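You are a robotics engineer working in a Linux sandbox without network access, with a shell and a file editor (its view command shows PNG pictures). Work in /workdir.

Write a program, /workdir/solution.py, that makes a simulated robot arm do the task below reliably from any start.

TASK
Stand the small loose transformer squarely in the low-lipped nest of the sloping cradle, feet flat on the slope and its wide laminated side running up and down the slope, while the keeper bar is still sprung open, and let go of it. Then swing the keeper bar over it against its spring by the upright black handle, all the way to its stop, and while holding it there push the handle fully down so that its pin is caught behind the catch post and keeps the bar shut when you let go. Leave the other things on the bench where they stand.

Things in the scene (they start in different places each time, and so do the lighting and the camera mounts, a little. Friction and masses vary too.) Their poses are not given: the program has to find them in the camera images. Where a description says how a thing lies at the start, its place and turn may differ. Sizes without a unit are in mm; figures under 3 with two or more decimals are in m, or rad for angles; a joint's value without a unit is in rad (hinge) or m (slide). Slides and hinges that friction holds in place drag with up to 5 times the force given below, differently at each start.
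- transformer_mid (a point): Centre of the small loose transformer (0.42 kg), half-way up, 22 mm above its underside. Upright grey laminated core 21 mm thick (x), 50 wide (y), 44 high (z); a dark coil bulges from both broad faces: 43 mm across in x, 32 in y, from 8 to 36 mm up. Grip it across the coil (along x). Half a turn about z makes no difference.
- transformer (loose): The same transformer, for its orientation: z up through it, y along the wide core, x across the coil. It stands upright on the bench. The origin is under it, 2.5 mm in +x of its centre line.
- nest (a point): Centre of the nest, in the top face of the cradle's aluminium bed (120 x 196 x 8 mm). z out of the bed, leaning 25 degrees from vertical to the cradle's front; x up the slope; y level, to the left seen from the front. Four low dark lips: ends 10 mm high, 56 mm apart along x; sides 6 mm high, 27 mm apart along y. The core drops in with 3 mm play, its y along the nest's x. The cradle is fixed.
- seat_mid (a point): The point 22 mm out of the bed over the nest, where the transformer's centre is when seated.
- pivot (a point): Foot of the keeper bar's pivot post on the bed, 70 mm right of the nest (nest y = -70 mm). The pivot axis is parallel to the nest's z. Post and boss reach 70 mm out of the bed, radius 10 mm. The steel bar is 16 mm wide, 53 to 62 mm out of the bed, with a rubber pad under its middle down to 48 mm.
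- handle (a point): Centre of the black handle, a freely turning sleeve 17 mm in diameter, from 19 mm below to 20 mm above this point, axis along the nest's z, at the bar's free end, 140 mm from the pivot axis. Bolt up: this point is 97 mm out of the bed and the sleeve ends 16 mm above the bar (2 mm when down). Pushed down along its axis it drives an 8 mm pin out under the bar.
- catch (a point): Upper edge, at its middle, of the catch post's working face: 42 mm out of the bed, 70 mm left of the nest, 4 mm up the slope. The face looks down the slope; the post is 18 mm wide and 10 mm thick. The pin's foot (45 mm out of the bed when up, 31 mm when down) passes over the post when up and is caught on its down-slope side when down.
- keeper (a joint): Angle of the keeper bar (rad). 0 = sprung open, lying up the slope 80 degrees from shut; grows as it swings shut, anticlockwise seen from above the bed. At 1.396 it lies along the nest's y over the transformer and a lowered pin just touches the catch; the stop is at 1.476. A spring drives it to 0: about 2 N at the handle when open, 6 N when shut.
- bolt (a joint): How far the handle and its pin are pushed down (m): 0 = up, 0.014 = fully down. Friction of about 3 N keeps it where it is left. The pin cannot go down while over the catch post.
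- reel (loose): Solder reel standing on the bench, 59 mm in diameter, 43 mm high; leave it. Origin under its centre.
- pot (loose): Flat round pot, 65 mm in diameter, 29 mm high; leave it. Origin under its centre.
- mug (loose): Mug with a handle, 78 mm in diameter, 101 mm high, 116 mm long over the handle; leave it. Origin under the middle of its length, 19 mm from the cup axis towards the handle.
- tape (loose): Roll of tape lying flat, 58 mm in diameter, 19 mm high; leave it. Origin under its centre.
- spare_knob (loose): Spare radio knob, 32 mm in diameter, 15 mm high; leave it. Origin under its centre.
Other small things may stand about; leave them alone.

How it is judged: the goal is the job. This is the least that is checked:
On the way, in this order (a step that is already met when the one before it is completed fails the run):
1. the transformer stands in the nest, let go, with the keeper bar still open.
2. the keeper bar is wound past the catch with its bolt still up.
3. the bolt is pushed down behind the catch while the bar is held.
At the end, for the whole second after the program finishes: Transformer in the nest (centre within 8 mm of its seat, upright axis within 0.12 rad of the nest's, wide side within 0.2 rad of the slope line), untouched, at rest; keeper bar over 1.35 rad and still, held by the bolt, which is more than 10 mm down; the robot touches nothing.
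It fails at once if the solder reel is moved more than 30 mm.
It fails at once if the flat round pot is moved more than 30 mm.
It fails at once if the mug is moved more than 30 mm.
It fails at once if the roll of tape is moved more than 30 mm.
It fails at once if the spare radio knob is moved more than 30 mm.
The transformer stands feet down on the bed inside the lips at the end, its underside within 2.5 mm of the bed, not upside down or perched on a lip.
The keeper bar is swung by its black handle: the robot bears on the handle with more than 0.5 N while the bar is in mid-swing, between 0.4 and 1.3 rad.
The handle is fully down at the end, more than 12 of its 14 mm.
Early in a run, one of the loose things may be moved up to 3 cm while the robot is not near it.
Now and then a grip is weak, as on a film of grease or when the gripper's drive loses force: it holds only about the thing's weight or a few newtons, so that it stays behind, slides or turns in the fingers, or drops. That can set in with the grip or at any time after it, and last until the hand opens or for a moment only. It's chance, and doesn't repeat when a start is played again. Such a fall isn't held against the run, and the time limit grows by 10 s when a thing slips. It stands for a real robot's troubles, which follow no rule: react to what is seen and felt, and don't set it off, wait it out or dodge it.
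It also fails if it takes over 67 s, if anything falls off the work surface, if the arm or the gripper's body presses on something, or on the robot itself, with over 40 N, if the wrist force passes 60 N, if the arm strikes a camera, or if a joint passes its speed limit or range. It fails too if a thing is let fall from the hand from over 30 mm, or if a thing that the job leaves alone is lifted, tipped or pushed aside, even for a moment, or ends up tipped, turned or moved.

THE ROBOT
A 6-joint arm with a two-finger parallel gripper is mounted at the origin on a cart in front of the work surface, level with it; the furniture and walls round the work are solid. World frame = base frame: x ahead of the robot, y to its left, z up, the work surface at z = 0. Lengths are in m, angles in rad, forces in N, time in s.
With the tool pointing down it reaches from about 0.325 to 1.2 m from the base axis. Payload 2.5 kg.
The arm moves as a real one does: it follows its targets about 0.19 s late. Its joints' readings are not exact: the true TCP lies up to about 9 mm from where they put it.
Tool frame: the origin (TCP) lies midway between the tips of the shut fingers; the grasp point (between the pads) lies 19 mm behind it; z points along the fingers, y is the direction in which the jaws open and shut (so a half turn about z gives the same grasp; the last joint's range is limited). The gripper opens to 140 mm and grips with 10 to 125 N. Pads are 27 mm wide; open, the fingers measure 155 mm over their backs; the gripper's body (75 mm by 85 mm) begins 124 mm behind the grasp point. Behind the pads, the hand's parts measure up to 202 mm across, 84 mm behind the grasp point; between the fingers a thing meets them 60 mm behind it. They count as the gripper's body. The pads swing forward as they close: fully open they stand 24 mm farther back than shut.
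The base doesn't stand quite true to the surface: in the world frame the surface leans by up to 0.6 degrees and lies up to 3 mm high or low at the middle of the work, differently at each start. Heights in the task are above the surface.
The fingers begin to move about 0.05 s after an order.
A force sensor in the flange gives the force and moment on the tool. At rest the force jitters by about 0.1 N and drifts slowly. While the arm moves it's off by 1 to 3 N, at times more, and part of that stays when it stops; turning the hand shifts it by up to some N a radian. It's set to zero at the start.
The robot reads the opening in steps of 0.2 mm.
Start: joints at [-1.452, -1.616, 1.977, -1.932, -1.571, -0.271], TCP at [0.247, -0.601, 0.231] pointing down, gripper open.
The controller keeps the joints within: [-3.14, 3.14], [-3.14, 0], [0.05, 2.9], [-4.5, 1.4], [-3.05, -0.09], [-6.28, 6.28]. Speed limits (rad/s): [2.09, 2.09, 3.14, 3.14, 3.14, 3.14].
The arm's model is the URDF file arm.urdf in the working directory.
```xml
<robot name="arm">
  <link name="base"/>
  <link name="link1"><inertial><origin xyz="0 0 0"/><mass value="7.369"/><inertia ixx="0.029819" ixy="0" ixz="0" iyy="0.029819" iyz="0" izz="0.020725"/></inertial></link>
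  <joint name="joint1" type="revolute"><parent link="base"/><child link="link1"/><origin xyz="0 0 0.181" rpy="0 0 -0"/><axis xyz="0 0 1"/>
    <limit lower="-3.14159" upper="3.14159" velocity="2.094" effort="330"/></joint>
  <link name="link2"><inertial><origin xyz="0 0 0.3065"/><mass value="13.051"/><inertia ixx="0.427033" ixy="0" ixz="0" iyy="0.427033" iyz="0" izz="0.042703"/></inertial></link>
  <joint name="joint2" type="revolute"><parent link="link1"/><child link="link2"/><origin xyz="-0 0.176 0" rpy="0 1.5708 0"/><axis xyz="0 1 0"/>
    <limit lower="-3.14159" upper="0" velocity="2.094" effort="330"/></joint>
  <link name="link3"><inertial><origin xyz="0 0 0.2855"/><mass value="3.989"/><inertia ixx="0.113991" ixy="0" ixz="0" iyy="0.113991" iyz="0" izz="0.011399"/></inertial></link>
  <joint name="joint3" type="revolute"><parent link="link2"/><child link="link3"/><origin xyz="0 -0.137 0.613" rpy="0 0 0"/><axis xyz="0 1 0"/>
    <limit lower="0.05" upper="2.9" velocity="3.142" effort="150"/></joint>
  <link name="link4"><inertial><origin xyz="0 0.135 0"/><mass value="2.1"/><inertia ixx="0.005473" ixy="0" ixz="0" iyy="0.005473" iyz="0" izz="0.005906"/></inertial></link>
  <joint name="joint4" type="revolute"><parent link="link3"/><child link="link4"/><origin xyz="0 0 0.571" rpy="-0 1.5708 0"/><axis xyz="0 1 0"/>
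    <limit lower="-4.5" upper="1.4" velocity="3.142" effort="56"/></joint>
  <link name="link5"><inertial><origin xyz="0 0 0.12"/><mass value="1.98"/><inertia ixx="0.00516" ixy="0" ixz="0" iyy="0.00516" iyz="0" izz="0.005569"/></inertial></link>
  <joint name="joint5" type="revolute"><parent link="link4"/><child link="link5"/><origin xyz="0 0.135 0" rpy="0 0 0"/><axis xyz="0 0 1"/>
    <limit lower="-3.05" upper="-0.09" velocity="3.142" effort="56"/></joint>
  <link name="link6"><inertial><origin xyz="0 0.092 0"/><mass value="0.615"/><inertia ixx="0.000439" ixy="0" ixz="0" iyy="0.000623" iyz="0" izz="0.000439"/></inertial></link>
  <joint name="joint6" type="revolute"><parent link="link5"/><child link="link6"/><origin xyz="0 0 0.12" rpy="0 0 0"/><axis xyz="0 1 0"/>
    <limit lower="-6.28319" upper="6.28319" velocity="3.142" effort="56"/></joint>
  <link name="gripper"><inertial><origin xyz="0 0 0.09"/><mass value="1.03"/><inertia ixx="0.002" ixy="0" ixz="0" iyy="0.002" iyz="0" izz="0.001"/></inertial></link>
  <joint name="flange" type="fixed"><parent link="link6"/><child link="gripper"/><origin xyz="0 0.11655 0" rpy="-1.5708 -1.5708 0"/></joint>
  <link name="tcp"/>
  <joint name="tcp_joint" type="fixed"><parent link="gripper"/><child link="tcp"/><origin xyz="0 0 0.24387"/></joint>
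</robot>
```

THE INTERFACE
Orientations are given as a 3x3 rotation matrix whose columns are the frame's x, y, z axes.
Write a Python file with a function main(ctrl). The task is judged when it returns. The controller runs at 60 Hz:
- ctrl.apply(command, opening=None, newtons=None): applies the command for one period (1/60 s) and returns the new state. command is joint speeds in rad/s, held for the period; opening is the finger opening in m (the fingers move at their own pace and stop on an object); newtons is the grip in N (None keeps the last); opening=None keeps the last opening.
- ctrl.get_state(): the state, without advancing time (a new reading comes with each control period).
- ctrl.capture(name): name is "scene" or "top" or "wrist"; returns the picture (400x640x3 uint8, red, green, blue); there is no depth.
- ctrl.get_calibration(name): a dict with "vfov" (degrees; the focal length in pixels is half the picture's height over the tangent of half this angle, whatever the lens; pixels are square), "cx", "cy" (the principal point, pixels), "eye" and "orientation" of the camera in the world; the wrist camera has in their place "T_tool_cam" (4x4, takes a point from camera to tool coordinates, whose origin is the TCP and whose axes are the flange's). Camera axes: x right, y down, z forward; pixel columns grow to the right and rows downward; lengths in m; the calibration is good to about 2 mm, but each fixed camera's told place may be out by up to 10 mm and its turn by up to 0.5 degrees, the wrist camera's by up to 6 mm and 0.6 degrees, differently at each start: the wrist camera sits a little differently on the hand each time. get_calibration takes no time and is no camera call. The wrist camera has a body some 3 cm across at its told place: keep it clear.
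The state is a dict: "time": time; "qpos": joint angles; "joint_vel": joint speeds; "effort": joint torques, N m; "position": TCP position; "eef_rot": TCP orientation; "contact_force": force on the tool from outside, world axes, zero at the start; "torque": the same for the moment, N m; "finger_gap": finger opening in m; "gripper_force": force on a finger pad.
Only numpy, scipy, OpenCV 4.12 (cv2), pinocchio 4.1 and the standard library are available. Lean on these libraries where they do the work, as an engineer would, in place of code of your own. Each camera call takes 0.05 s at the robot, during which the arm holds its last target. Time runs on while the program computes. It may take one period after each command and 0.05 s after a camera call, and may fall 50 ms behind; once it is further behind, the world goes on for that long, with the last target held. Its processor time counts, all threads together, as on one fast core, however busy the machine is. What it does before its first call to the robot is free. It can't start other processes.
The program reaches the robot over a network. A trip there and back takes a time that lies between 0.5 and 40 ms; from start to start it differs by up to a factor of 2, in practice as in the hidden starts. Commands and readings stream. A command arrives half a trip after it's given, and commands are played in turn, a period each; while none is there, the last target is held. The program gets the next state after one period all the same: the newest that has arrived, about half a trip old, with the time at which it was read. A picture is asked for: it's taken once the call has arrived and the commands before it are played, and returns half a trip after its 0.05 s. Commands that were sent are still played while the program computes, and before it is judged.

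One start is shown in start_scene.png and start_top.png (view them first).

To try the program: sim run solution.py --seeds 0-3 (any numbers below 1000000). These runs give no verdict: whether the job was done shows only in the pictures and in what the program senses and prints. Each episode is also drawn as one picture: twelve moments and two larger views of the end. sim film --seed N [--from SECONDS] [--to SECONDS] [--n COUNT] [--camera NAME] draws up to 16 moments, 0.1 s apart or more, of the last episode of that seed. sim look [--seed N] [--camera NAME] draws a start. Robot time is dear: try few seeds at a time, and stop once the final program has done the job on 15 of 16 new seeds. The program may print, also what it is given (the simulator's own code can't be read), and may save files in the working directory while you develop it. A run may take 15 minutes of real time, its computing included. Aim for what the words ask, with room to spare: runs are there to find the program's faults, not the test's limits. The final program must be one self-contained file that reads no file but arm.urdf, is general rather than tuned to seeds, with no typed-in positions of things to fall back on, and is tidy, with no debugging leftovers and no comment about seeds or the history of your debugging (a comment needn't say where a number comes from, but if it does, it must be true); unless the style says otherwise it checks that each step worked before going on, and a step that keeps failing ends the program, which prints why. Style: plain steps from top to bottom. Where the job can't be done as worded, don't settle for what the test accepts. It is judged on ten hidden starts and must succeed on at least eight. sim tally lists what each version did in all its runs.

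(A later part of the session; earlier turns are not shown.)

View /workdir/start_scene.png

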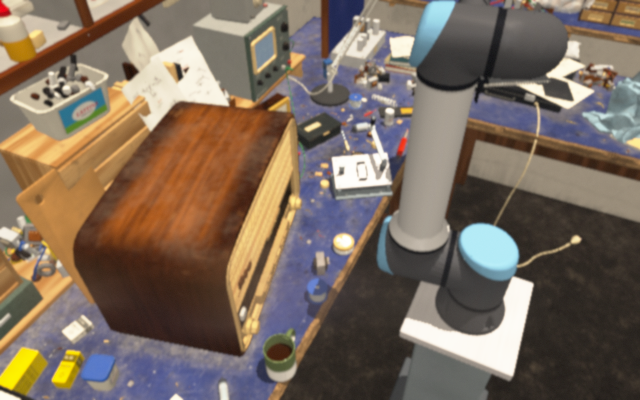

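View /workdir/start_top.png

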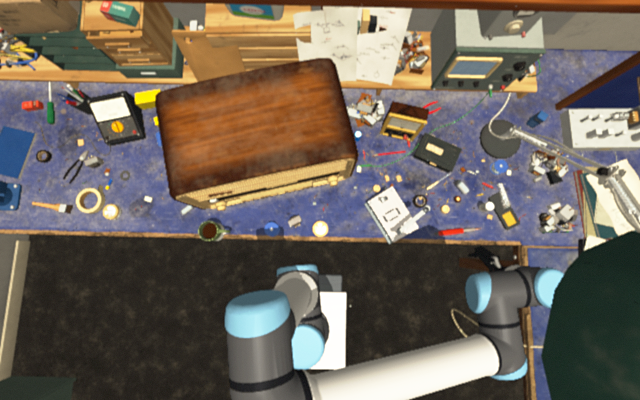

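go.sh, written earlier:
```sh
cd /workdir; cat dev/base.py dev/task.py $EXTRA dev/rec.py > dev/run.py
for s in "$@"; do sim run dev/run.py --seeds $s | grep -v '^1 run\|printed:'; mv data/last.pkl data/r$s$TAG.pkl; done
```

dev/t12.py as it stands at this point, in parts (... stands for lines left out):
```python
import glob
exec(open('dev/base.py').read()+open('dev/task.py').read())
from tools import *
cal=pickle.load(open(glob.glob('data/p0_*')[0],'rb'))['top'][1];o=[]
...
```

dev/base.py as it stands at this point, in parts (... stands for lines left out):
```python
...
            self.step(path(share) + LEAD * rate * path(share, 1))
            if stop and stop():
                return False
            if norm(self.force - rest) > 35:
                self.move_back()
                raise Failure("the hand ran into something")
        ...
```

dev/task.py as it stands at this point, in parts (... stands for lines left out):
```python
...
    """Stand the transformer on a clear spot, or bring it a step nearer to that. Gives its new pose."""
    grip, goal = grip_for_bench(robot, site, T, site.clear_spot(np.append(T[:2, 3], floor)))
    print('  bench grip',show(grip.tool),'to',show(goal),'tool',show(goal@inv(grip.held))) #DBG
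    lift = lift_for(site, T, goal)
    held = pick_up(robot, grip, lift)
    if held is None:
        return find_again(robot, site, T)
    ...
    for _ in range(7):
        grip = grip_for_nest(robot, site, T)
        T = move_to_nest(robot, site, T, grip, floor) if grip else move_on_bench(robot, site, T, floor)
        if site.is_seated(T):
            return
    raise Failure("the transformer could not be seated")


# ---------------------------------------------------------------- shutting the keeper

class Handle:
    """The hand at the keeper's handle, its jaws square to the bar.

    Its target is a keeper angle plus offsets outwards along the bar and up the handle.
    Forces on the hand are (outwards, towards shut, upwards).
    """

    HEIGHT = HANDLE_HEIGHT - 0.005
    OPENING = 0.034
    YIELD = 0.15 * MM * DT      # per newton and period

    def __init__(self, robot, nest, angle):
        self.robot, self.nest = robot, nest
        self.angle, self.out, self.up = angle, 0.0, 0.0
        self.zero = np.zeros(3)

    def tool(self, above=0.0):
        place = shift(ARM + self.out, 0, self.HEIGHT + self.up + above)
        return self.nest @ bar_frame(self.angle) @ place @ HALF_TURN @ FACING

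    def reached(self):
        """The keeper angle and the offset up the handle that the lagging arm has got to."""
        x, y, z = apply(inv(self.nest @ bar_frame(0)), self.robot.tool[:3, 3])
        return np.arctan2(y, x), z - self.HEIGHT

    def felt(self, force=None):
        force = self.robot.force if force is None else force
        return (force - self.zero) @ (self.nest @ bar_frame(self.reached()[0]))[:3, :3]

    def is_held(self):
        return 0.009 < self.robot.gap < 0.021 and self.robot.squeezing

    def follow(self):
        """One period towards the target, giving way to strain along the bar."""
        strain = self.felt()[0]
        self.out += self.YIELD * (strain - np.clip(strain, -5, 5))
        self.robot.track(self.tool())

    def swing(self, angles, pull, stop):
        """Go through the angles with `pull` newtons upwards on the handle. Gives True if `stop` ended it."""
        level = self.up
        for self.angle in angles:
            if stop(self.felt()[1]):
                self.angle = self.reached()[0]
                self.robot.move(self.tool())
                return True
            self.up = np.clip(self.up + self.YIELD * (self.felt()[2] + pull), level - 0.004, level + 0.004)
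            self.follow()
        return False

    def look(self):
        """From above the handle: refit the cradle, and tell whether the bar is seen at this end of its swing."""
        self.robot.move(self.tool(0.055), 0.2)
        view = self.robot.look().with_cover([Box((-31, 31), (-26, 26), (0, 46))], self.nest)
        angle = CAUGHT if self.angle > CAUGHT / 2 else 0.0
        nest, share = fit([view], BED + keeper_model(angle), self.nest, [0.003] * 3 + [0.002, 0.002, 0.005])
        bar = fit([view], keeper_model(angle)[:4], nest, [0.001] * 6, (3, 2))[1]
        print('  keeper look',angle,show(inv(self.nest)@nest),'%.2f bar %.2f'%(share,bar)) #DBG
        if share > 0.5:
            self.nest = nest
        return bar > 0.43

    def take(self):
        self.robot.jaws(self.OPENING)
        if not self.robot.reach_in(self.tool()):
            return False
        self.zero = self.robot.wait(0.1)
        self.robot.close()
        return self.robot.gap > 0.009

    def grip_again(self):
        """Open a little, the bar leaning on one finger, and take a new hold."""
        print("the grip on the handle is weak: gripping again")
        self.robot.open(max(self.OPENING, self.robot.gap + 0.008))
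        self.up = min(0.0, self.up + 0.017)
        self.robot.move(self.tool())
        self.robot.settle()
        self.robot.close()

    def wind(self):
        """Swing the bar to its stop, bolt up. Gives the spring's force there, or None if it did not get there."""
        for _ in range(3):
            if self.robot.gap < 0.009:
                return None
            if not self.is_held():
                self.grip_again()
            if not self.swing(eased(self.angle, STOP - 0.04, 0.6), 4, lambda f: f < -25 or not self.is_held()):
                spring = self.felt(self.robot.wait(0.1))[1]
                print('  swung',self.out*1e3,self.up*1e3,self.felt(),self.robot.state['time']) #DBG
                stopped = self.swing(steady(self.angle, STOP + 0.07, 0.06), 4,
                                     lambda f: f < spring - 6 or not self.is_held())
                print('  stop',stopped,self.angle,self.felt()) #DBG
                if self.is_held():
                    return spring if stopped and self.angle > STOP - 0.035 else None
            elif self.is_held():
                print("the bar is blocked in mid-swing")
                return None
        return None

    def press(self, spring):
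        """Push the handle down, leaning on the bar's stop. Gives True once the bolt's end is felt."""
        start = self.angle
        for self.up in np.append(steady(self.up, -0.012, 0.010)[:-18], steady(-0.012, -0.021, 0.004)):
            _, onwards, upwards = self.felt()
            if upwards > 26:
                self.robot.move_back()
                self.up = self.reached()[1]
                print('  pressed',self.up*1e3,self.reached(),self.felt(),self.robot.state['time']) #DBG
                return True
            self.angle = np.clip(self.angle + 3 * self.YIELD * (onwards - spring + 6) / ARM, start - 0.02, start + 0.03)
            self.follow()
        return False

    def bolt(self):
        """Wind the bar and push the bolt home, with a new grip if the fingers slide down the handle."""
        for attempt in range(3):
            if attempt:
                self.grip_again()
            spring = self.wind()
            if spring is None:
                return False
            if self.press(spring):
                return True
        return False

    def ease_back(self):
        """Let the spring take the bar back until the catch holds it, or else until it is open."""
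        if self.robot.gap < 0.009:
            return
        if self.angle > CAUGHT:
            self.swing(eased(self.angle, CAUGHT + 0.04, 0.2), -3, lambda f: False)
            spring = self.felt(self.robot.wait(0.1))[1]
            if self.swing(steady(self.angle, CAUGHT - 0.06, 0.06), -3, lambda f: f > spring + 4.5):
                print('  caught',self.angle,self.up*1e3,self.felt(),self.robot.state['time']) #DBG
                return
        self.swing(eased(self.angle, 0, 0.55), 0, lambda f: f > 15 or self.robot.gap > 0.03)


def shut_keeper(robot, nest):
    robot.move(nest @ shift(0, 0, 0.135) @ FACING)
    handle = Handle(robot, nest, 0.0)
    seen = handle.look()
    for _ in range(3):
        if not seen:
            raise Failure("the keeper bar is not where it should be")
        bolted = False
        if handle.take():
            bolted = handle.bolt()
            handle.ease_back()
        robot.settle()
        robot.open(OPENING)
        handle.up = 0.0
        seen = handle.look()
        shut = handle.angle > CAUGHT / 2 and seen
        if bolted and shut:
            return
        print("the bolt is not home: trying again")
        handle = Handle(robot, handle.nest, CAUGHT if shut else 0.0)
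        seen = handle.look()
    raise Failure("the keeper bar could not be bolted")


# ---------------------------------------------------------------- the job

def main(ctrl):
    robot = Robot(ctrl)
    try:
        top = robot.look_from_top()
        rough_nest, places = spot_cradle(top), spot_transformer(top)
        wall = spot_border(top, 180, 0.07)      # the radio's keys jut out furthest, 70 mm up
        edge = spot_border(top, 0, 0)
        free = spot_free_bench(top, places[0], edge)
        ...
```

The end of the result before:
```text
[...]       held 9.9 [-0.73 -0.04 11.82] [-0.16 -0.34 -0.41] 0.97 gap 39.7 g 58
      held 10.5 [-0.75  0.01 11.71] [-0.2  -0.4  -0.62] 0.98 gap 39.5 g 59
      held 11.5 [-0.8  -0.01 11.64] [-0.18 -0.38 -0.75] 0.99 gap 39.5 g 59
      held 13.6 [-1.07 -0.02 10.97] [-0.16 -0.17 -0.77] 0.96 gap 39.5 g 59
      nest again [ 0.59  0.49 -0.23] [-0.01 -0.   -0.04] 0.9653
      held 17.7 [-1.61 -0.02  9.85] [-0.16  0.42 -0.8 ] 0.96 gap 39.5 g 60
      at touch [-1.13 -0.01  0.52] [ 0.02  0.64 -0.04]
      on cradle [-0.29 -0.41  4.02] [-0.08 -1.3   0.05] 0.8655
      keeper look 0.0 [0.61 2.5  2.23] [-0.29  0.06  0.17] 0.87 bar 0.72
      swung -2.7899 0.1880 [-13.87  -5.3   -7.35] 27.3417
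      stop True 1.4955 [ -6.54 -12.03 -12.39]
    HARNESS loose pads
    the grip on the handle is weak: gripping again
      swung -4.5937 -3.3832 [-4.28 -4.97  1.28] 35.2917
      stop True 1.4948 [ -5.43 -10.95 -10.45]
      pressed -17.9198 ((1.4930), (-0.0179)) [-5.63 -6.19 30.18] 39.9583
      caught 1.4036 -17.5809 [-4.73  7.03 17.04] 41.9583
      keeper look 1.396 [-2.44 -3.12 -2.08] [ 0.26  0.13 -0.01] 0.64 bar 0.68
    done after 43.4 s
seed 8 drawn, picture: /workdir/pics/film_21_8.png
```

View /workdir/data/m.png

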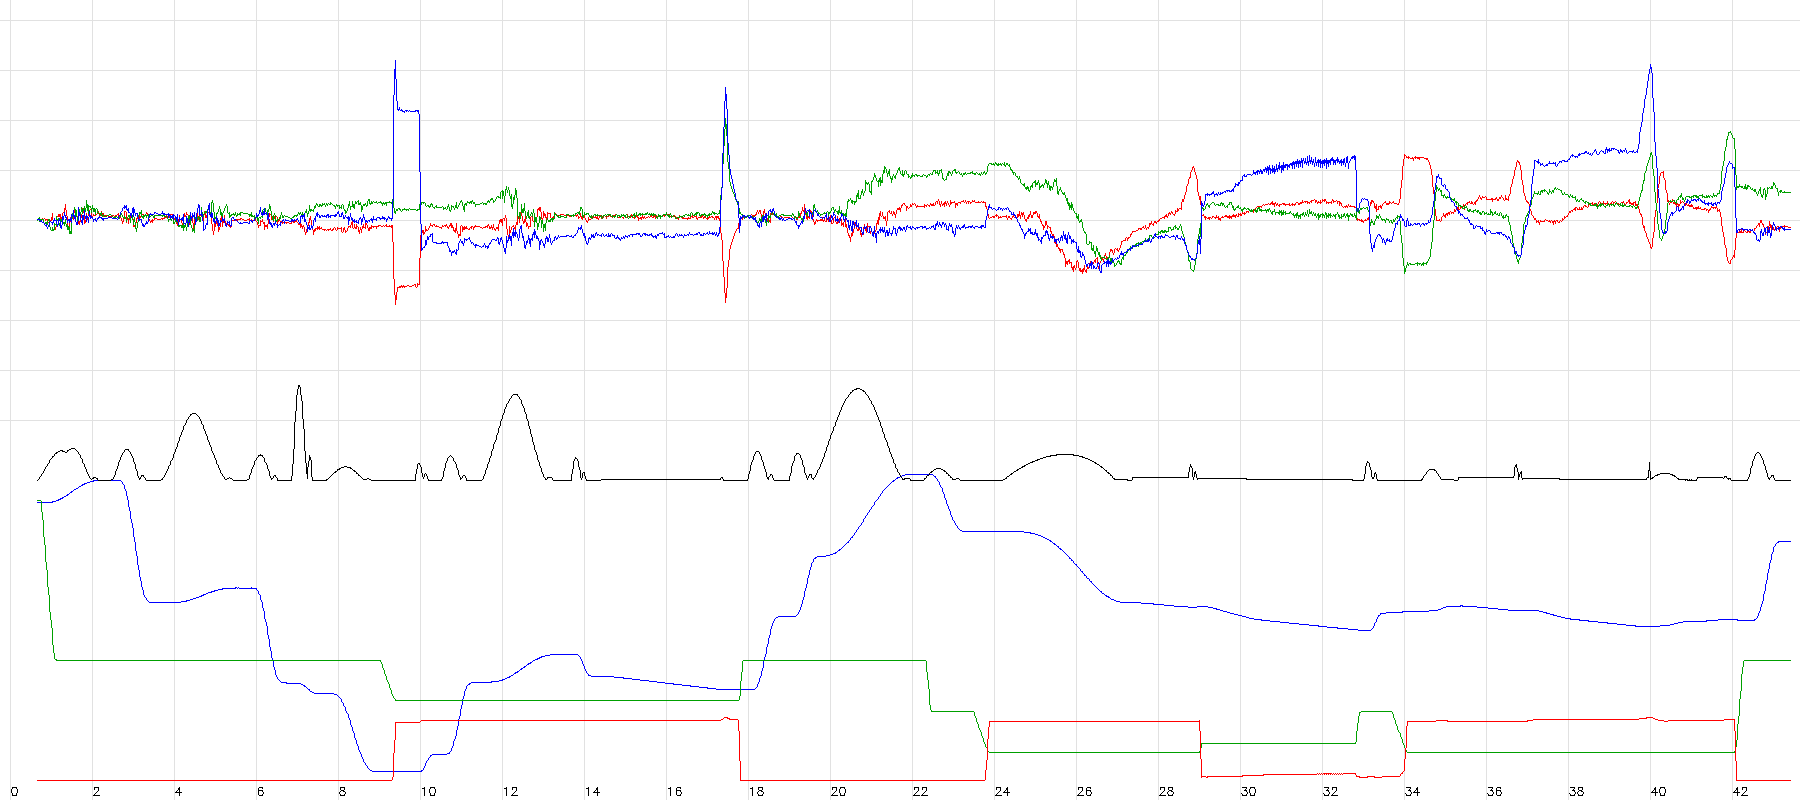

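```bash
cd /workdir; python - <<'E'
s=open('dev/base.py').read()
def rep(a,b):
    global s
    assert s.count(a)==1,(s.count(a),a)
    s=s.replace(a,b)
rep("if norm(self.force - rest) > 35:","if norm(self.force) > norm(rest) + 30:")
open('dev/base.py','w').write(s)
s=open('dev/task.py').read()
a=s.index("class Handle:");b=s.index("# ---------------------------------------------------------------- the job")
s=s[:a]+'''class Handle:
    """The hand at the keeper's handle, its jaws square to the bar.

    Its target is a keeper angle plus offsets outwards along the bar and up the handle.
    Forces on the hand are (outwards, towards shut, upwards).
    """

    HEIGHT = HANDLE_HEIGHT - 0.005
    OPENING = 0.034
    YIELD = 0.15 * MM * DT      # per newton and period

    def __init__(self, robot, nest, angle):
        self.robot, self.nest = robot, nest
        self.angle, self.out, self.up = angle, 0.0, 0.0
        self.zero = np.zeros(3)

    def tool(self, above=0.0):
        place = shift(ARM + self.out, 0, self.HEIGHT + self.up + above)
        return self.nest @ bar_frame(self.angle) @ place @ HALF_TURN @ FACING

    def reached(self):
        """The keeper angle and the offset up the handle that the lagging arm has got to."""
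        x, y, z = apply(inv(self.nest @ bar_frame(0)), self.robot.tool[:3, 3])
        return np.arctan2(y, x), z - self.HEIGHT

    def felt(self, force):
        return (force - self.zero) @ (self.nest @ bar_frame(self.reached()[0]))[:3, :3]

    def is_lost(self):
        return self.robot.gap < 0.009

    def is_held(self):
        return not self.is_lost() and self.robot.gap < 0.021 and self.robot.squeezing

    def follow(self):
        """One period towards the target, giving way to strain along the bar."""
        strain = self.felt(self.robot.force)[0]
        self.out += self.YIELD * (strain - np.clip(strain, -6, 6))
        self.robot.track(self.tool())

    def swing(self, angles, pull, stop):
        """Go through the angles with `pull` newtons upwards on the handle.

        Gives True if `stop`, told the force towards shut, ended it early.
        """
        level = self.up
        for self.angle in angles:
            _, onwards, upwards = self.felt(self.robot.force)
            if stop(onwards):
                self.robot.move_back()
                self.angle = self.reached()[0]
                return True
            self.up = np.clip(self.up + self.YIELD * (upwards + pull), level - 0.004, level + 0.004)
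            self.follow()
        return False

    def is_seen(self):
        """Whether the wrist camera, from above this place, sees the bar and its handle there."""
        self.robot.move(self.tool(0.055), 0.2)
        view = self.robot.look().with_cover([Box((-31, 31), (-26, 26), (0, 46))], self.nest)
        keeper = keeper_model(self.angle)
        nest, _ = fit([view], BED + keeper, self.nest, [0.003] * 3 + [0.002, 0.002, 0.005])
        print('  keeper look',self.angle,show(inv(self.nest)@nest),'%.2f bar %.2f'%(_,fit([view], keeper[:4], nest, [0.001] * 6, (3, 2))[1])) #DBG
        return fit([view], keeper[:4], nest, [0.001] * 6, (3, 2))[1] > 0.43

    def take(self):
        self.robot.jaws(self.OPENING)
        if not self.robot.reach_in(self.tool()):
            return False
        self.zero = self.robot.wait(0.1)
        self.robot.close()
        print('  taken',self.felt(self.robot.force)) #DBG
        return not self.is_lost()

    def grip_again(self):
        """Open a little, the bar leaning on one finger, and take a new hold."""
        print("the grip on the handle is weak: gripping again")
        self.robot.open(max(self.OPENING, self.robot.gap + 0.008))
        self.angle, self.up = min(self.angle, STOP), min(0.0, self.up + 0.017)
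        self.robot.move(self.tool())
        self.robot.settle()
        self.robot.close()

    def wind(self):
        """Swing the bar to its stop, bolt up. Gives the spring's force there, or None if it did not get there."""
        for _ in range(3):
            if self.is_lost():
                break
            if not self.is_held():
                self.grip_again()
            blocked = self.swing(eased(self.angle, STOP - 0.04, 0.6), 4, lambda f: f < -25 or not self.is_held())
            if not blocked:
                spring = self.felt(self.robot.wait(0.1))[1]
                print('  swung',self.out*1e3,self.up*1e3,self.felt(self.robot.force),self.robot.state['time']) #DBG
                stopped = self.swing(steady(self.angle, STOP + 0.07, 0.06), 4,
                                     lambda f: f < spring - 6 or not self.is_held())
                if stopped and self.is_held():
                    print(f"the bar is at its stop, felt at {self.angle:.3f} rad")
                    return spring
            if self.is_held():
                break
        print("the bar did not get to its stop")
        return None

    def press(self, spring):
        """Push the handle down while leaning on the bar's stop. Gives True once the bolt's end is felt."""
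        angle, level, self.nearly = self.angle, self.up, 0.002 - BOLT_TRAVEL
        for self.up in np.append(np.arange(level, self.nearly, -0.010 * DT), steady(self.nearly, -0.021, 0.004)):
            _, onwards, upwards = self.felt(self.robot.force)
            if upwards > 26:
                self.robot.move_back()
                self.up = self.reached()[1]
                print(f"the bolt is at its end, felt after {(level - self.up) / MM:.1f} mm")
                print('  pressed',self.reached(),onwards-spring) #DBG
                return True
            leaning = 3 * self.YIELD * (onwards - spring + 6) / ARM
            self.angle = np.clip(self.angle + leaning, angle - 0.02, angle + 0.03)
            self.follow()
        return False

    def bolt(self):
        """Wind the bar and push the bolt home, with a new grip if the fingers slide down the handle."""
        for attempt in range(3):
            if attempt:
                self.grip_again()
            spring = self.wind()
            if spring is None:
                return False
            if self.press(spring):
                return True
        return False

    def ease_back(self):
        """Let the spring take the bar back until the catch holds it, or else until it is open."""
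        if self.is_lost():
            return
        if self.angle > CAUGHT:
            self.swing(eased(self.angle, CAUGHT + 0.04, 0.2), -3, lambda f: False)
            spring = self.felt(self.robot.wait(0.1))[1]
            if self.swing(steady(self.angle, CAUGHT - 0.06, 0.06), -3, lambda f: f > spring + 4.5):
                print(f"the catch holds the pin, felt at {self.angle:.3f} rad")
                return
        self.swing(eased(self.angle, 0, 0.6), 0, lambda f: f > 15 or self.robot.gap > 0.03)


def shut_keeper(robot, nest):
    robot.move(nest @ shift(0, 0, 0.135) @ FACING)
    handle = Handle(robot, nest, 0.0)
    if not handle.is_seen():
        raise Failure("the open keeper bar is not to be seen")
    for _ in range(3):
        bolted = False
        if handle.take():
            bolted = handle.bolt()
            handle.ease_back()
        robot.settle()
        robot.open(OPENING)
        robot.move(handle.tool(0.055 - handle.up), 0.2)

        ends = (CAUGHT, 0.0) if handle.angle > CAUGHT / 2 else (0.0, CAUGHT)
        handle = next((h for h in (Handle(robot, nest, angle) for angle in ends) if h.is_seen()), None)
        if handle is None:
            raise Failure("the keeper bar is seen neither shut nor open")
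        if bolted and handle.angle == CAUGHT:
            return
        print("the bolt is not home: trying again")
    raise Failure("the keeper bar could not be bolted")


'''.replace("self.nearly","nearly")+s[b:]
rep("""        if site.is_seated(T):
            return
""","""        if site.is_seated(T):
            x, y, _ = (inv(site.nest) @ T)[:3, 3] / MM
            tilt = np.degrees(angle_between(T[:3, 2], site.normal))
            print(f"the transformer is seated, seen ({x:.1f}, {y:.1f}) mm off centre and tilted {tilt:.1f} degrees")
            return
""")
rep("""    lift = lift_for(site, T, goal)
    held""","""    print("moving the transformer on the bench first")
    lift = lift_for(site, T, goal)
    held""")
open('dev/task.py','w').write(s)
E
cat dev/base.py dev/task.py | grep -v '#DBG' > solution.py; wc solution.py; sed -n 1,460p solution.py
```

```bash
cd /workdir; bash dev/go.sh 14 23 30
```

```text
 1219  6842 53942 solution.py
"""Stand the transformer in the cradle's nest, then shut and bolt the keeper bar.

Poses are 4x4 matrices, lengths are in m unless a name or comment says mm.
The top camera gives rough places. The wrist camera, its mount corrected from the
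fingertips, gives fine ones by fitting box models to the edges in its pictures.
"""
import copy
import itertools
from collections import namedtuple

import cv2
import numpy as np
import pinocchio as pin
from numpy.linalg import inv, norm
from scipy.interpolate import CubicSpline

cv2.setNumThreads(1)

MM = 1e-3
DT = 1 / 60
UP = np.array([0.0, 0.0, 1.0])


class Failure(Exception):
    """A step that cannot be made to work; the message says why."""


# ---------------------------------------------------------------- geometry

def pose(rotation, position):
    T = np.eye(4)
    T[:3, :3], T[:3, 3] = rotation, position
    return T


def shift(x, y, z):
    return pose(np.eye(3), (x, y, z))


def turn(x, y, z):
    return pose(pin.exp3(np.array([x, y, z], float)), (0, 0, 0))


def apply(T, points):
    return points @ T[:3, :3].T + T[:3, 3]


def rotvec(T):
    return pin.log3(T[:3, :3].copy())


def angle_between(a, b):
    return np.arccos(np.clip(a @ b, -1, 1))


def degrees(*bounds):
    return np.radians(np.arange(*bounds))


def line(start, goal, count=16):
    """Evenly spaced poses from one pose to another."""
    spin, way = rotvec(inv(start) @ goal), goal[:3, 3] - start[:3, 3]
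    return [shift(*way * share) @ start @ turn(*spin * share) for share in np.linspace(0, 1, count)]


FACING = turn(np.pi, 0, 0)      # the tool pointing down a frame's z, camera on its +x side
HALF_TURN = turn(0, 0, np.pi)
SIGNS = np.array(list(itertools.product((-1.0, 1.0), repeat=3)))


class Box:
    """A part of a model, its x, y, z extents in mm.

    `edge` tells how its outline looks: +1 brighter than what lies around it,
    -1 darker, 0 either, None not used in fits. With `creases`, the edges between
    two visible faces count as outline too.
    """

    def __init__(self, x, y, z, colour=(0, 0, 0), edge=None, frame=np.eye(4), creases=False):
        low, high = np.sort(np.array([x, y, z], float)).T * MM
        self.frame = frame @ shift(*(low + high) / 2)
        self.half = (high - low) / 2
        self.colour = np.array(colour, float)
        self.edge, self.creases = edge, creases

    def corners(self, T):
        return apply(T @ self.frame, SIGNS * self.half)

    def distance(self, points):
        return norm(np.maximum(abs(apply(inv(self.frame), points)) - self.half, 0), axis=-1)

    def rim(self, eye):
        """Runs of points along the edges that form the outline seen from `eye`."""
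        eye = apply(inv(self.frame), eye)
        for along in range(3):
            i, j = (along + 1) % 3, (along + 2) % 3
            count = int(min(2 * self.half[along] / (1.5 * MM) - 1, 14 + self.half[along] * 400))
            for si, sj in itertools.product((-1, 1), repeat=2):
                faces_seen = int(si * eye[i] > self.half[i]) + int(sj * eye[j] > self.half[j])
                if count > 1 and 1 <= faces_seen <= 1 + self.creases:
                    run = np.empty((count, 3))
                    run[:, along] = np.linspace(-1, 1, count) * (self.half[along] - 1.5 * MM)
                    run[:, i], run[:, j] = si * self.half[i], sj * self.half[j]
                    yield apply(self.frame, run)


class Post(Box):
    """A round upright part. Only the rim of its top is used in fits."""

    def __init__(self, x, radius, z, colour, edge, frame):
        super().__init__((x - radius, x + radius), (-radius, radius), z, colour, edge, frame)

    def rim(self, eye):
        a = np.linspace(0, 2 * np.pi, 24, endpoint=False)
        yield apply(self.frame, np.c_[np.cos(a), np.sin(a), np.ones(24)] * self.half)


# ---------------------------------------------------------------- the things

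BENCH_COLOUR = (105, 108, 160)
SLOPE = np.radians(25)
NEST_HEIGHT = 0.065             # above the bench, as a first guess for the top camera
ARM = 0.140                     # pivot to handle
HANDLE_HEIGHT = 0.097
CAUGHT, STOP = 1.396, 1.476     # keeper angles
BOLT_TRAVEL = 0.014


def bar_frame(angle):
    """The keeper bar in the nest's frame: origin at the pivot's foot, x towards the handle."""
    return shift(0, -0.070, 0) @ turn(0, 0, np.pi / 2 - CAUGHT + angle)


def keeper_model(angle):
    """The bar, its pivot and its handle, which is taken to be down if the bar is shut."""
    bar, drop = bar_frame(angle), BOLT_TRAVEL / MM * (angle >= CAUGHT)
    return [Box((0, 140), (-7.4, 7.4), (61.5, 62), (205, 205, 205), 0, bar),
            Post(0, 8.6, (0, 69), (110, 110, 110), -1, bar),
            Post(140, 11, (53, 63), (205, 205, 205), None, bar),
            Post(140, 8, (78 - drop, 118.5 - drop), (70, 70, 70), 0, bar),
            Post(140, 3.1, (118.5 - drop, 119 - drop), (180, 180, 180), 1, bar)]


# The cradle in the nest's frame. The bed's edges are rounded, so its outline lies below its face.
LIPS = [box for s in (-1, 1) for box in (Box((28.2 * s, 33.5 * s), (-15, 15), (0, 10), (90, 90, 90), -1),
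                                         Box((-19.5, 19.5), (13.5 * s, 18.3 * s), (0, 6), (90, 90, 90), -1))]
BED = [Box((-63, 58), (-95, 95), (-62, -54), (150, 158, 152), frame=turn(0, SLOPE, 0)),
       Box((-55.6, 63.1), (-97.2, 97.2), (-2.4, -1.9), (235, 232, 228), 1),
       Box((4, 14), (61, 79), (0, 42), (140, 140, 140)),
       *LIPS]
CRADLE = BED + keeper_model(0)

# The transformer about its centre, with x along the wide core and y across the coil,
# so that its axes match the nest's when it is seated. Sizes as they look in pictures.
TRANSFORMER = [Box((-26.4, 26.4), (-11.9, 11.9), (-22, 22), (195, 180, 168), 0, creases=True),
               *[Box((-14.6, 14.6), (11.9 * s, 20 * s), (-10.7, 10.7), (85, 75, 65), 0) for s in (-1, 1)]]
TERMINALS = np.array([[x, 23, 12] for x in (-10.5, -3.5, 3.5, 10.5)]) * MM     # brass, on one side, near the top
SEAT = shift(0, 0, 0.022)

# The ways it can rest (on its feet, an end, a coil face, or leaning on an edge of the coil),
# each with the degrees it must be turned about the vertical to look the same again.
RESTS = [(np.eye(4), 180), (turn(0, np.pi / 2, 0), 180), (turn(np.pi / 2, 0, 0), 180),
         (turn(0.63, 0, 0), 360), (turn(0.68, 0, 0) @ turn(0, np.pi / 2, 0), 360)]


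def underside(T):
    """Height of the transformer's lowest corner."""
    return min(box.corners(T)[:, 2].min() for box in TRANSFORMER)


def resting(T):
    """T raised or lowered until the transformer rests on z = 0."""
    return shift(0, 0, -underside(T)) @ T


def tip_setback(gap):
    """How far the fingertips stand behind the TCP, in mm: 0 shut, 24 fully open."""
    return 100 - np.sqrt(100 ** 2 - (gap / MM / 2 - 5) ** 2)


def fingertip_model(gap):
    half, tip = gap / MM / 2, -tip_setback(gap)
    return [Box((-13.5, 13.5), (half * s, (half + 7) * s), (tip - 12, tip), edge=-1) for s in (-1, 1)]


def hand_model(gap):
    """Generous boxes round the fingers and their links, for what they hide."""
    half = gap / MM / 2
    return [box for s in (-1, 1) for box in (
        Box((-15, 15), ((half - 1.2) * s, (half + 14) * s), (-75, 3 - tip_setback(gap))),
        Box((-22, 22), ((half - 4) * s, (half + 65) * s), (-150, -60)))]


def hand_balls(gap):
    """Balls (x, y, z, radius) round the camera, the gripper's body, the wrist and the fingers."""
    half = gap / MM / 2
    fingers = [ball for s in (-1, 1) for ball in ((0, s * half, -12, 14), (0, s * (half + 24), -85, 24), (0, s * 48, -150, 24))]
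    return np.array([(75, 0, -224, 25), (0, 0, -200, 50), (0, 0, -340, 60), *fingers]) * MM


# ---------------------------------------------------------------- vision

GAMMA = 2.2
LINEAR = np.arange(256, dtype=np.float32) ** GAMMA


def features(image):
    """Local contrast in whiteness and in blueness, which change little with the light."""
    rgb = np.log(image.astype(np.float32) + 30)
    both = np.dstack([rgb.min(2), 1.3 * np.clip(rgb[..., 0] - rgb[..., 2], -0.3, 0.08)])
    return both - cv2.blur(both, (19, 19))


class View:
    """A picture, the camera's pose, and boxes in the tool's frame that cover part of it."""

    PAD = 200

    def __init__(self, image, calibration, camera, tool=np.eye(4), cover=()):
        self.image, self.camera, self.tool, self.cover = image, camera, tool, list(cover)
        self.eye = camera[:3, 3]
        self.focal = image.shape[0] / 2 / np.tan(np.radians(calibration["vfov"] / 2))
        self.centre = np.array([calibration["cx"], calibration["cy"]])
        self.from_world = inv(camera)
        self.light = cv2.GaussianBlur(cv2.LUT(image, LINEAR), (0, 0), 0.7)
        self.padded = None

    def project(self, points):
        local = apply(self.from_world, points)
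        return self.centre + self.focal * local[..., :2] / local[..., 2:]

    def on_plane(self, pixel, point, normal):
        ray = self.camera[:3, :3] @ np.append((pixel - self.centre) / self.focal, 1)
        return self.eye + ray * ((point - self.eye) @ normal) / (ray @ normal)

    def sketch(self, model, T, margin=4, fine=3):
        """Paint the model on a bench-coloured ground; also gives the top left pixel."""
        corners = np.array([box.corners(T) for box in model])
        pixels = self.project(corners)
        low = np.floor(pixels.min((0, 1))).astype(int) - margin
        size = np.ceil(pixels.max((0, 1))).astype(int) + margin - low
        canvas = np.empty((size[1] * fine, size[0] * fine, 3), np.uint8)
        cv2.rectangle(canvas, (0, 0), tuple(size * fine), BENCH_COLOUR, -1)
        for i in np.argsort(-norm(corners - self.eye, axis=2).max(1)):
            frame = T @ model[i].frame
            eye = apply(inv(frame), self.eye)
            for axis in np.flatnonzero(abs(eye) > model[i].half):
                side = np.sign(eye[axis])
                face = (pixels[i][SIGNS[:, axis] == side][[0, 1, 3, 2]] - low + 0.5) * fine - 0.5
                colour = model[i].colour * (0.7 + 0.3 * side * frame[2, axis])
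                cv2.fillConvexPoly(canvas, np.round(face * 16).astype(np.int32), tuple(colour), shift=4)
        canvas = cv2.resize(canvas, tuple(size), interpolation=cv2.INTER_AREA)
        return cv2.GaussianBlur(canvas, (0, 0), 0.8), low

    def search(self, model, guesses, reach, normal=UP, peaks=1):
        """Slide each guessed pose by up to `reach` in the plane across `normal`.

        Gives (likeness, pose) pairs, the best first.
        """
        if self.padded is None:
            seen = features(self.image)
            for box in self.cover:
                hull = cv2.convexHull(self.project(box.corners(self.tool)).astype(np.int32))
                cv2.fillConvexPoly(seen, hull, (0, 0))
            self.padded = np.pad(seen, ((self.PAD,) * 2, (self.PAD,) * 2, (0, 0)))
        found = []
        for T in guesses:
            drawing, low = self.sketch(model, T)
            low = low + self.PAD
            span = np.ceil(np.multiply(reach, self.focal / norm(T[:3, 3] - self.eye))).astype(int)
            a, b = np.maximum(low - span, 0), low + drawing.shape[1::-1] + span
            scores = cv2.matchTemplate(self.padded[a[1]:b[1], a[0]:b[0]], features(drawing), cv2.TM_CCOEFF_NORMED)
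            for _ in range(peaks):
                _, score, _, at = cv2.minMaxLoc(scores)
                cv2.circle(scores, at, 8, -1, -1)
                place = self.on_plane(self.project(T[:3, 3]) + a + at - low, T[:3, 3], normal)
                found.append((score, pose(T[:3, :3], place)))
        return sorted(found, key=lambda pair: -pair[0])

    def with_cover(self, boxes, T):
        """Note further things, at pose T, that hide what is behind them."""
        for box in map(copy.copy, boxes):
            box.frame = inv(self.tool) @ T @ box.frame
            self.cover.append(box)
        return self

    def hidden(self, points, boxes, T):
        result = np.zeros(len(points), bool)
        for box in boxes:
            to_box = inv(T @ box.frame)
            eye = apply(to_box, self.eye)
            rays = apply(to_box, points) - eye + 1e-12
            a, b = [(side * (box.half - 0.2 * MM) - eye) / rays for side in (-1, 1)]
            result |= np.minimum(a, b).max(1) < np.minimum(np.maximum(a, b).min(1), 1)
        return result

    def outline(self, model, T):
        """The model's visible outline: points, outward directions in the picture, edge kinds."""
        parts = []
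        for box in model:
            if box.edge is None:
                continue
            middle = self.project(apply(T, box.frame[:3, 3]))
            for run in box.rim(apply(inv(T), self.eye)):
                pixels = self.project(apply(T, run))
                across = np.gradient(pixels, axis=0)[:, ::-1] * (1, -1)
                length = norm(across, axis=1, keepdims=True)
                if length.mean() > 0.55:
                    across *= np.sign(((pixels - middle) * across).sum(1, keepdims=True)) / length
                    parts.append((run, across, np.full(len(run), box.edge)))
        points, across, kind = map(np.concatenate, zip(*parts))
        world = apply(T, points)
        pixels = self.project(world)
        seen = (pixels > 8).all(1) & (pixels < np.array(self.image.shape[1::-1]) - 8).all(1)
        seen &= ~self.hidden(world, model, T) & ~self.hidden(world, self.cover, self.tool)
        return points[seen], across[seen], kind[seen]

    def edges(self, model, T, reach):
        """Pair the outline's points with picture edges up to `reach` pixels away."""
        points, across, kind = self.outline(model, T)
        if not len(points):
            return points, across, across, kind
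        pixels = self.project(apply(T, points))
        steps = np.arange(-reach - 1.5, reach + 1.6, 0.5)
        where = (pixels[:, None] + steps[:, None] * across[:, None]).astype(np.float32)
        profile = cv2.remap(self.light, where, None, cv2.INTER_LINEAR)

        def contrast(values):
            change = values[:, :-4] - values[:, 4:]
            grey = change.mean(2)
            either = np.hypot(grey, 1.5 * (change[..., 0] - change[..., 2]))
            return np.where(kind[:, None] == 0, either, grey * kind[:, None])

        # Edges are judged in picture values but placed in linear light, where blur does not shift them.
        strength, slope = contrast(profile ** (1 / GAMMA))[:, 1:-1], contrast(profile)
        before, here, after, steps = slope[:, :-2], slope[:, 1:-1], slope[:, 2:], steps[3:-3]
        strength = strength * ((here >= before) & (here > after) & (strength > 6))
        best = (np.sqrt(abs(strength)) * np.exp(-(steps / reach) ** 2)).argmax(1)
        a, b, c, strength = [m[np.arange(len(best)), best] for m in (before, here, after, strength)]
        offset = steps[best] + (strength > 0) * 0.25 * (a - c) / np.minimum(a - 2 * b + c, -1e-6)
        return points, across, pixels + offset[:, None] * across, np.minimum(strength / 25, 1)


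def fit(views, model, guess, spread, reaches=(7, 5, 4, 3, 2)):
    """Move the model until its outline lies on the pictures' edges.

    `spread` is how far the guess may be out along and about its own axes.
    Gives the pose and the share of the outline that found an edge.
    """
    def placed(x):
        return guess @ shift(*x[:3]) @ turn(*x[3:])

    def misfit(x):
        T = placed(x)
        return np.concatenate([((view.project(apply(T, points)) - edge) * across).sum(1)
                               for view, (points, across, edge, _) in zip(views, pairs)])

    x, prior = np.zeros(6), 1 / np.square(spread)
    for reach in reaches:
        pairs = [view.edges(model, placed(x), reach) for view in views]
        trust = np.concatenate([pair[3] for pair in pairs])
        error = misfit(x)
        jacobian = np.array([(misfit(x + 1e-5 * e) - error) / 1e-5 for e in np.eye(6)]).T
        step = np.zeros(6)
        for scale in reach * np.array([1, 0.5, 0.4, 0.4]):
            weighted = jacobian.T * trust / (1 + ((error + jacobian @ step) / scale) ** 2) ** 2
            step = -np.linalg.solve(weighted @ jacobian + np.diag(prior), weighted @ error + prior * x)
        x = x + step
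    return placed(x), np.sum((abs(misfit(x)) < 1) & (trust > 0)) / max(len(trust), 30)


# ---------------------------------------------------------------- the robot

GRIP = 60                       # N
OPENING = 0.060
LEAD = 0.095                    # s; targets run this far ahead, to cancel the smooth part of the arm's lag


def steady(start, end, rate):
    """A value for each period, from start to end at `rate`, then held while the arm catches up."""
    return np.append(np.linspace(start, end, round(abs(end - start) / rate / DT) + 2), np.full(18, end))


def eased(start, end, rate):
    """Like `steady`, but starting and ending smoothly."""
    u = steady(0, 1, 1 / (0.3 + abs(end - start) / rate))
    return start + (end - start) * u * u * (3 - 2 * u)


class Robot:
    """Streams the tool along paths, and takes pictures."""

    def __init__(self, ctrl):
        self.model = pin.buildModelFromUrdf("arm.urdf")
        self.data = self.model.createData()
        self.tcp = self.model.getFrameId("tcp")
        self.ctrl = ctrl
        self.state = ctrl.get_state()
        self.q = np.array(self.state["qpos"])
        self.lens = ctrl.get_calibration("wrist")
        self.mount = np.array(self.lens["T_tool_cam"])

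    @property
    def tool(self):
        return pose(self.state["eef_rot"], self.state["position"])

    @property
    def target(self):
        return self.forward(self.q).homogeneous

    @property
    def gap(self):
        return self.state["finger_gap"]

    @property
    def force(self):
        return np.array(self.state["contact_force"])

    @property
    def squeezing(self):
        return self.state["gripper_force"] > GRIP / 2

    def forward(self, q):
        pin.framesForwardKinematics(self.model, self.data, q)
        return self.data.oMf[self.tcp].copy()

    def solve(self, T, q):
        goal = pin.SE3(T)
        for _ in range(25):
            error = pin.log6(self.forward(q).actInv(goal)).vector
            if abs(error).max() < 1e-6:
                if (q > self.model.lowerPositionLimit).all() and (q < self.model.upperPositionLimit).all():
                    return q
                break
            q = q + np.linalg.solve(pin.computeFrameJacobian(self.model, self.data, q, self.tcp, pin.LOCAL), error)
        raise Failure(f"the arm cannot reach {T[:3, 3].round(3)}")

    def step(self, q):
        speed = (q - self.q) / DT
        speed /= max(1, (abs(speed) / (0.85 * self.model.velocityLimit)).max())
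        self.q = self.q + speed * DT
        self.state = self.ctrl.apply(speed)

    def track(self, T):
        self.step(self.solve(T, self.q))

    def wait(self, seconds):
        """Hold the target; gives the mean force meanwhile."""
        forces = []
        for _ in range(round(seconds / DT)):
            self.step(self.q)
            forces.append(self.force)
        return np.mean(forces, axis=0)

    def settle(self):
        for _ in range(30):
            self.step(self.q)
            if abs(self.state["qpos"] - self.q).max() < 1e-3 and abs(self.state["joint_vel"]).max() < 0.008:
                break
```

```text
seed 14: ran (47.08 s, 1.18 s of it while the program computed)
  peaks (forces smoothed over 0.04 s; joint_speed as a share of its limit): {'wrist_N': 37.84, 'joint_speed': 0.71}
      fingers [-3.4  -0.14 -2.07] 0.6018
      nest [ 512.54 -304.04   64.49] [-52.91 -24.73   0.46] 0.8516
      wall 559.9182
      far 5.8 [0.58, 0.45, 0.36, 0.21] [463.9  186.81  20.3 ] [-78.02  -0.     0.05] 0.7090
      near 6.9 [463.38 186.64  22.02] [-78.69  -0.04   0.02] 0.7286 wall 48
      bench grip [465.57 187.08   9.36] [-168.69   10.   -180.  ] to [419.38 174.64  22.02] [-78.69  -0.04   0.02] tool [421.57 175.07   9.36] [-168.68   10.   -179.96]
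    moving the transformer on the bench first
      held 10.8 [ 1.7   0.05 10.36] [ 90.03  -0.03 -10.09] 0.78 gap 48.0 g 57
      held 11.7 [ 1.78  0.19 10.17] [ 90.01  -0.03 -10.32] 0.79 gap 47.8 g 60
      held 12.5 [ 1.77  0.14 10.52] [ 90.    -0.04 -10.04] 0.79 gap 47.8 g 60
      near 17.8 [420.92 173.87  19.25] [-78.63  -0.08   0.06] 0.9787 wall 93
      held 20.5 [-0.61 -0.26 11.44] [-0.05 -0.07 -0.07] 0.98 gap 39.7 g 57
      held 21.1 [-0.57 -0.14 11.24] [-0.07 -0.75 -0.06] 1.00 gap 39.5 g 59
      held 22.1 [-0.61 -0.13 11.34] [-0.09 -0.69 -0.07] 1.00 gap 39.5 g 59
      held 24.1 [-0.9  -0.19 10.68] [-0.06 -0.24 -0.05] 0.97 gap 39.5 g 59
      nest again [ 0.28 -0.37  0.04] [ 0.02  0.   -0.02] 0.8656
      held 28.2 [-1.16 -0.17 10.16] [-0.02  0.04 -0.02] 0.89 gap 39.5 g 60
      at touch [-1.14 -0.04  0.99] [0.05 0.35 0.02]
      on cradle [-0.44  0.41  3.82] [ 0.05 -1.74  0.95] 0.8530
    the transformer is seated, seen (-0.4, 0.4) mm off centre and tilted 2.0 degrees
      keeper look 0.0 [0.31 0.52 0.49] [ 0.31  0.02 -0.14] 0.82 bar 0.77
      taken [-1.07  8.95  5.8 ]
      swung -0.0128 -1.1076 [-6.02 -6.68 -5.31] 37.8417
    the bar is at its stop, felt at 1.491 rad
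    the bolt is at its end, felt after 14.8 mm
      pressed ((1.4853), (-0.0161)) -1.4471
    the catch holds the pin, felt at 1.397 rad
      keeper look 1.396 [-0.13 -1.29 -0.11] [ 0.03  0.1  -0.16] 0.74 bar 0.59
    done after 45.6 s
seed 14 drawn, picture: /workdir/pics/film_22_14.png
seed 23: ran (35.41 s, 0.95 s of it while the program computed)
  peaks (forces smoothed over 0.04 s; joint_speed as a share of its limit): {'wrist_N': 34.3, 'joint_speed': 0.71}
      fingers [-2.99 -0.27 -6.44] 0.6388
      nest [ 508.98 -313.09   68.06] [-69.73 -24.6   -0.16] 0.7377
      wall 562.3360
      far 5.3 [0.52, 0.38, 0.26, 0.24] [ 476.11 -109.69   23.55] [64.67 -0.05  0.05] 0.9341
      near 6.4 [ 477.51 -110.26   22.89] [65.18  0.05  0.1 ] 0.7758 wall 109
      held 9.5 [-0.18 -0.05 11.81] [-0.29 -0.18 -0.25] 0.97 gap 39.7 g 58
      held 10.2 [-0.25  0.03 11.5 ] [-0.33 -0.23 -0.29] 0.99 gap 39.5 g 59
      held 11.2 [-0.27  0.01 11.28] [-0.33 -0.44 -0.34] 0.97 gap 39.5 g 59
      held 12.6 [-0.18  0.06 11.53] [-0.36  0.25 -0.28] 0.85 gap 39.5 g 59
      nest again [ 0.6   0.39 -0.3 ] [ 0.14  0.01 -0.02] 0.9068
      held 16.7 [-0.67 -0.02 10.33] [-0.31  0.76 -0.3 ] 0.96 gap 39.5 g 61
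      at touch [-1.13 -0.25  0.6 ] [ 0.07  0.56 -0.05]
      on cradle [-1.65 -0.54  1.9 ] [0.05 0.75 0.79] 0.9361
    the transformer is seated, seen (-1.6, -0.5) mm off centre and tilted 1.1 degrees
      keeper look 0.0 [0.44 2.4  1.26] [-0.32 -0.02  0.08] 0.74 bar 0.66
      taken [-1.04  4.63  4.  ]
      swung 0.3260 -0.4497 [  0.73 -11.15  -5.72] 26.3417
    the bar is at its stop, felt at 1.488 rad
    the bolt is at its end, felt after 15.0 mm
      pressed ((1.4813), (-0.0156)) -1.6235
    the catch holds the pin, felt at 1.393 rad
      keeper look 1.396 [-0.83  0.43  0.57] [-0.29  0.14  0.09] 0.81 bar 0.72
    done after 34.0 s
seed 23 drawn, picture: /workdir/pics/film_23_23.png
seed 30: ran (35.48 s, 0.8 s of it while the program computed)
  peaks (forces smoothed over 0.04 s; joint_speed as a share of its limit): {'wrist_N': 34.58, 'joint_speed': 0.71}
      fingers [-3.67 -1.6   1.17] 0.6574
      nest [ 460.76 -359.2    64.62] [-59.13 -25.03   0.53] 0.9232
      wall 562.3090
      far 5.3 [0.6, 0.44, 0.29, 0.24] [463.32  28.15  19.13] [70.89  0.01 -0.05] 0.9518
      near 6.4 [463.13  29.12  17.44] [71.13  0.03 -0.13] 0.8540 wall 89
      held 9.4 [-0.3  -0.3  12.37] [ 0.01 -0.67  0.07] 0.98 gap 39.9 g 58
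      held 10.0 [-0.23 -0.16 12.62] [ 0.02 -0.58  0.13] 0.97 gap 39.7 g 59
      held 11.0 [-0.31 -0.16 12.38] [ 0.03 -0.54  0.16] 0.98 gap 39.7 g 59
      held 12.8 [-0.47 -0.24 12.4 ] [ 0.05 -0.29  0.18] 0.98 gap 39.7 g 59
      nest again [-0.28 -0.49 -0.28] [ 0.09 -0.   -0.  ] 0.9408
      held 16.8 [-1.5  -0.25 13.92] [ 0.1  -0.25  0.16] 0.76 gap 39.7 g 61
      at touch [-1.49 -0.05  3.21] [ 0.06  0.07 -0.03]
      on cradle [0.65 0.99 5.26] [-0.22 -0.94  1.6 ] 0.9018
    the transformer is seated, seen (0.7, 1.0) mm off centre and tilted 1.9 degrees
      keeper look 0.0 [-1.08 -0.27  0.56] [ 0.23  0.06 -0.13] 0.77 bar 0.80
      taken [0.15 7.24 3.58]
      swung 0.0 -0.5922 [-3.8  -4.93 -4.99] 26.4167
    the bar is at its stop, felt at 1.494 rad
    the bolt is at its end, felt after 14.8 mm
      pressed ((1.4886), (-0.0156)) -0.5353
    the catch holds the pin, felt at 1.399 rad
      keeper look 1.396 [-0.26 -1.67  0.84] [ 0.07  0.07 -0.08] 0.67 bar 0.61
    done after 34.1 s
seed 30 drawn, picture: /workdir/pics/film_24_30.png
```

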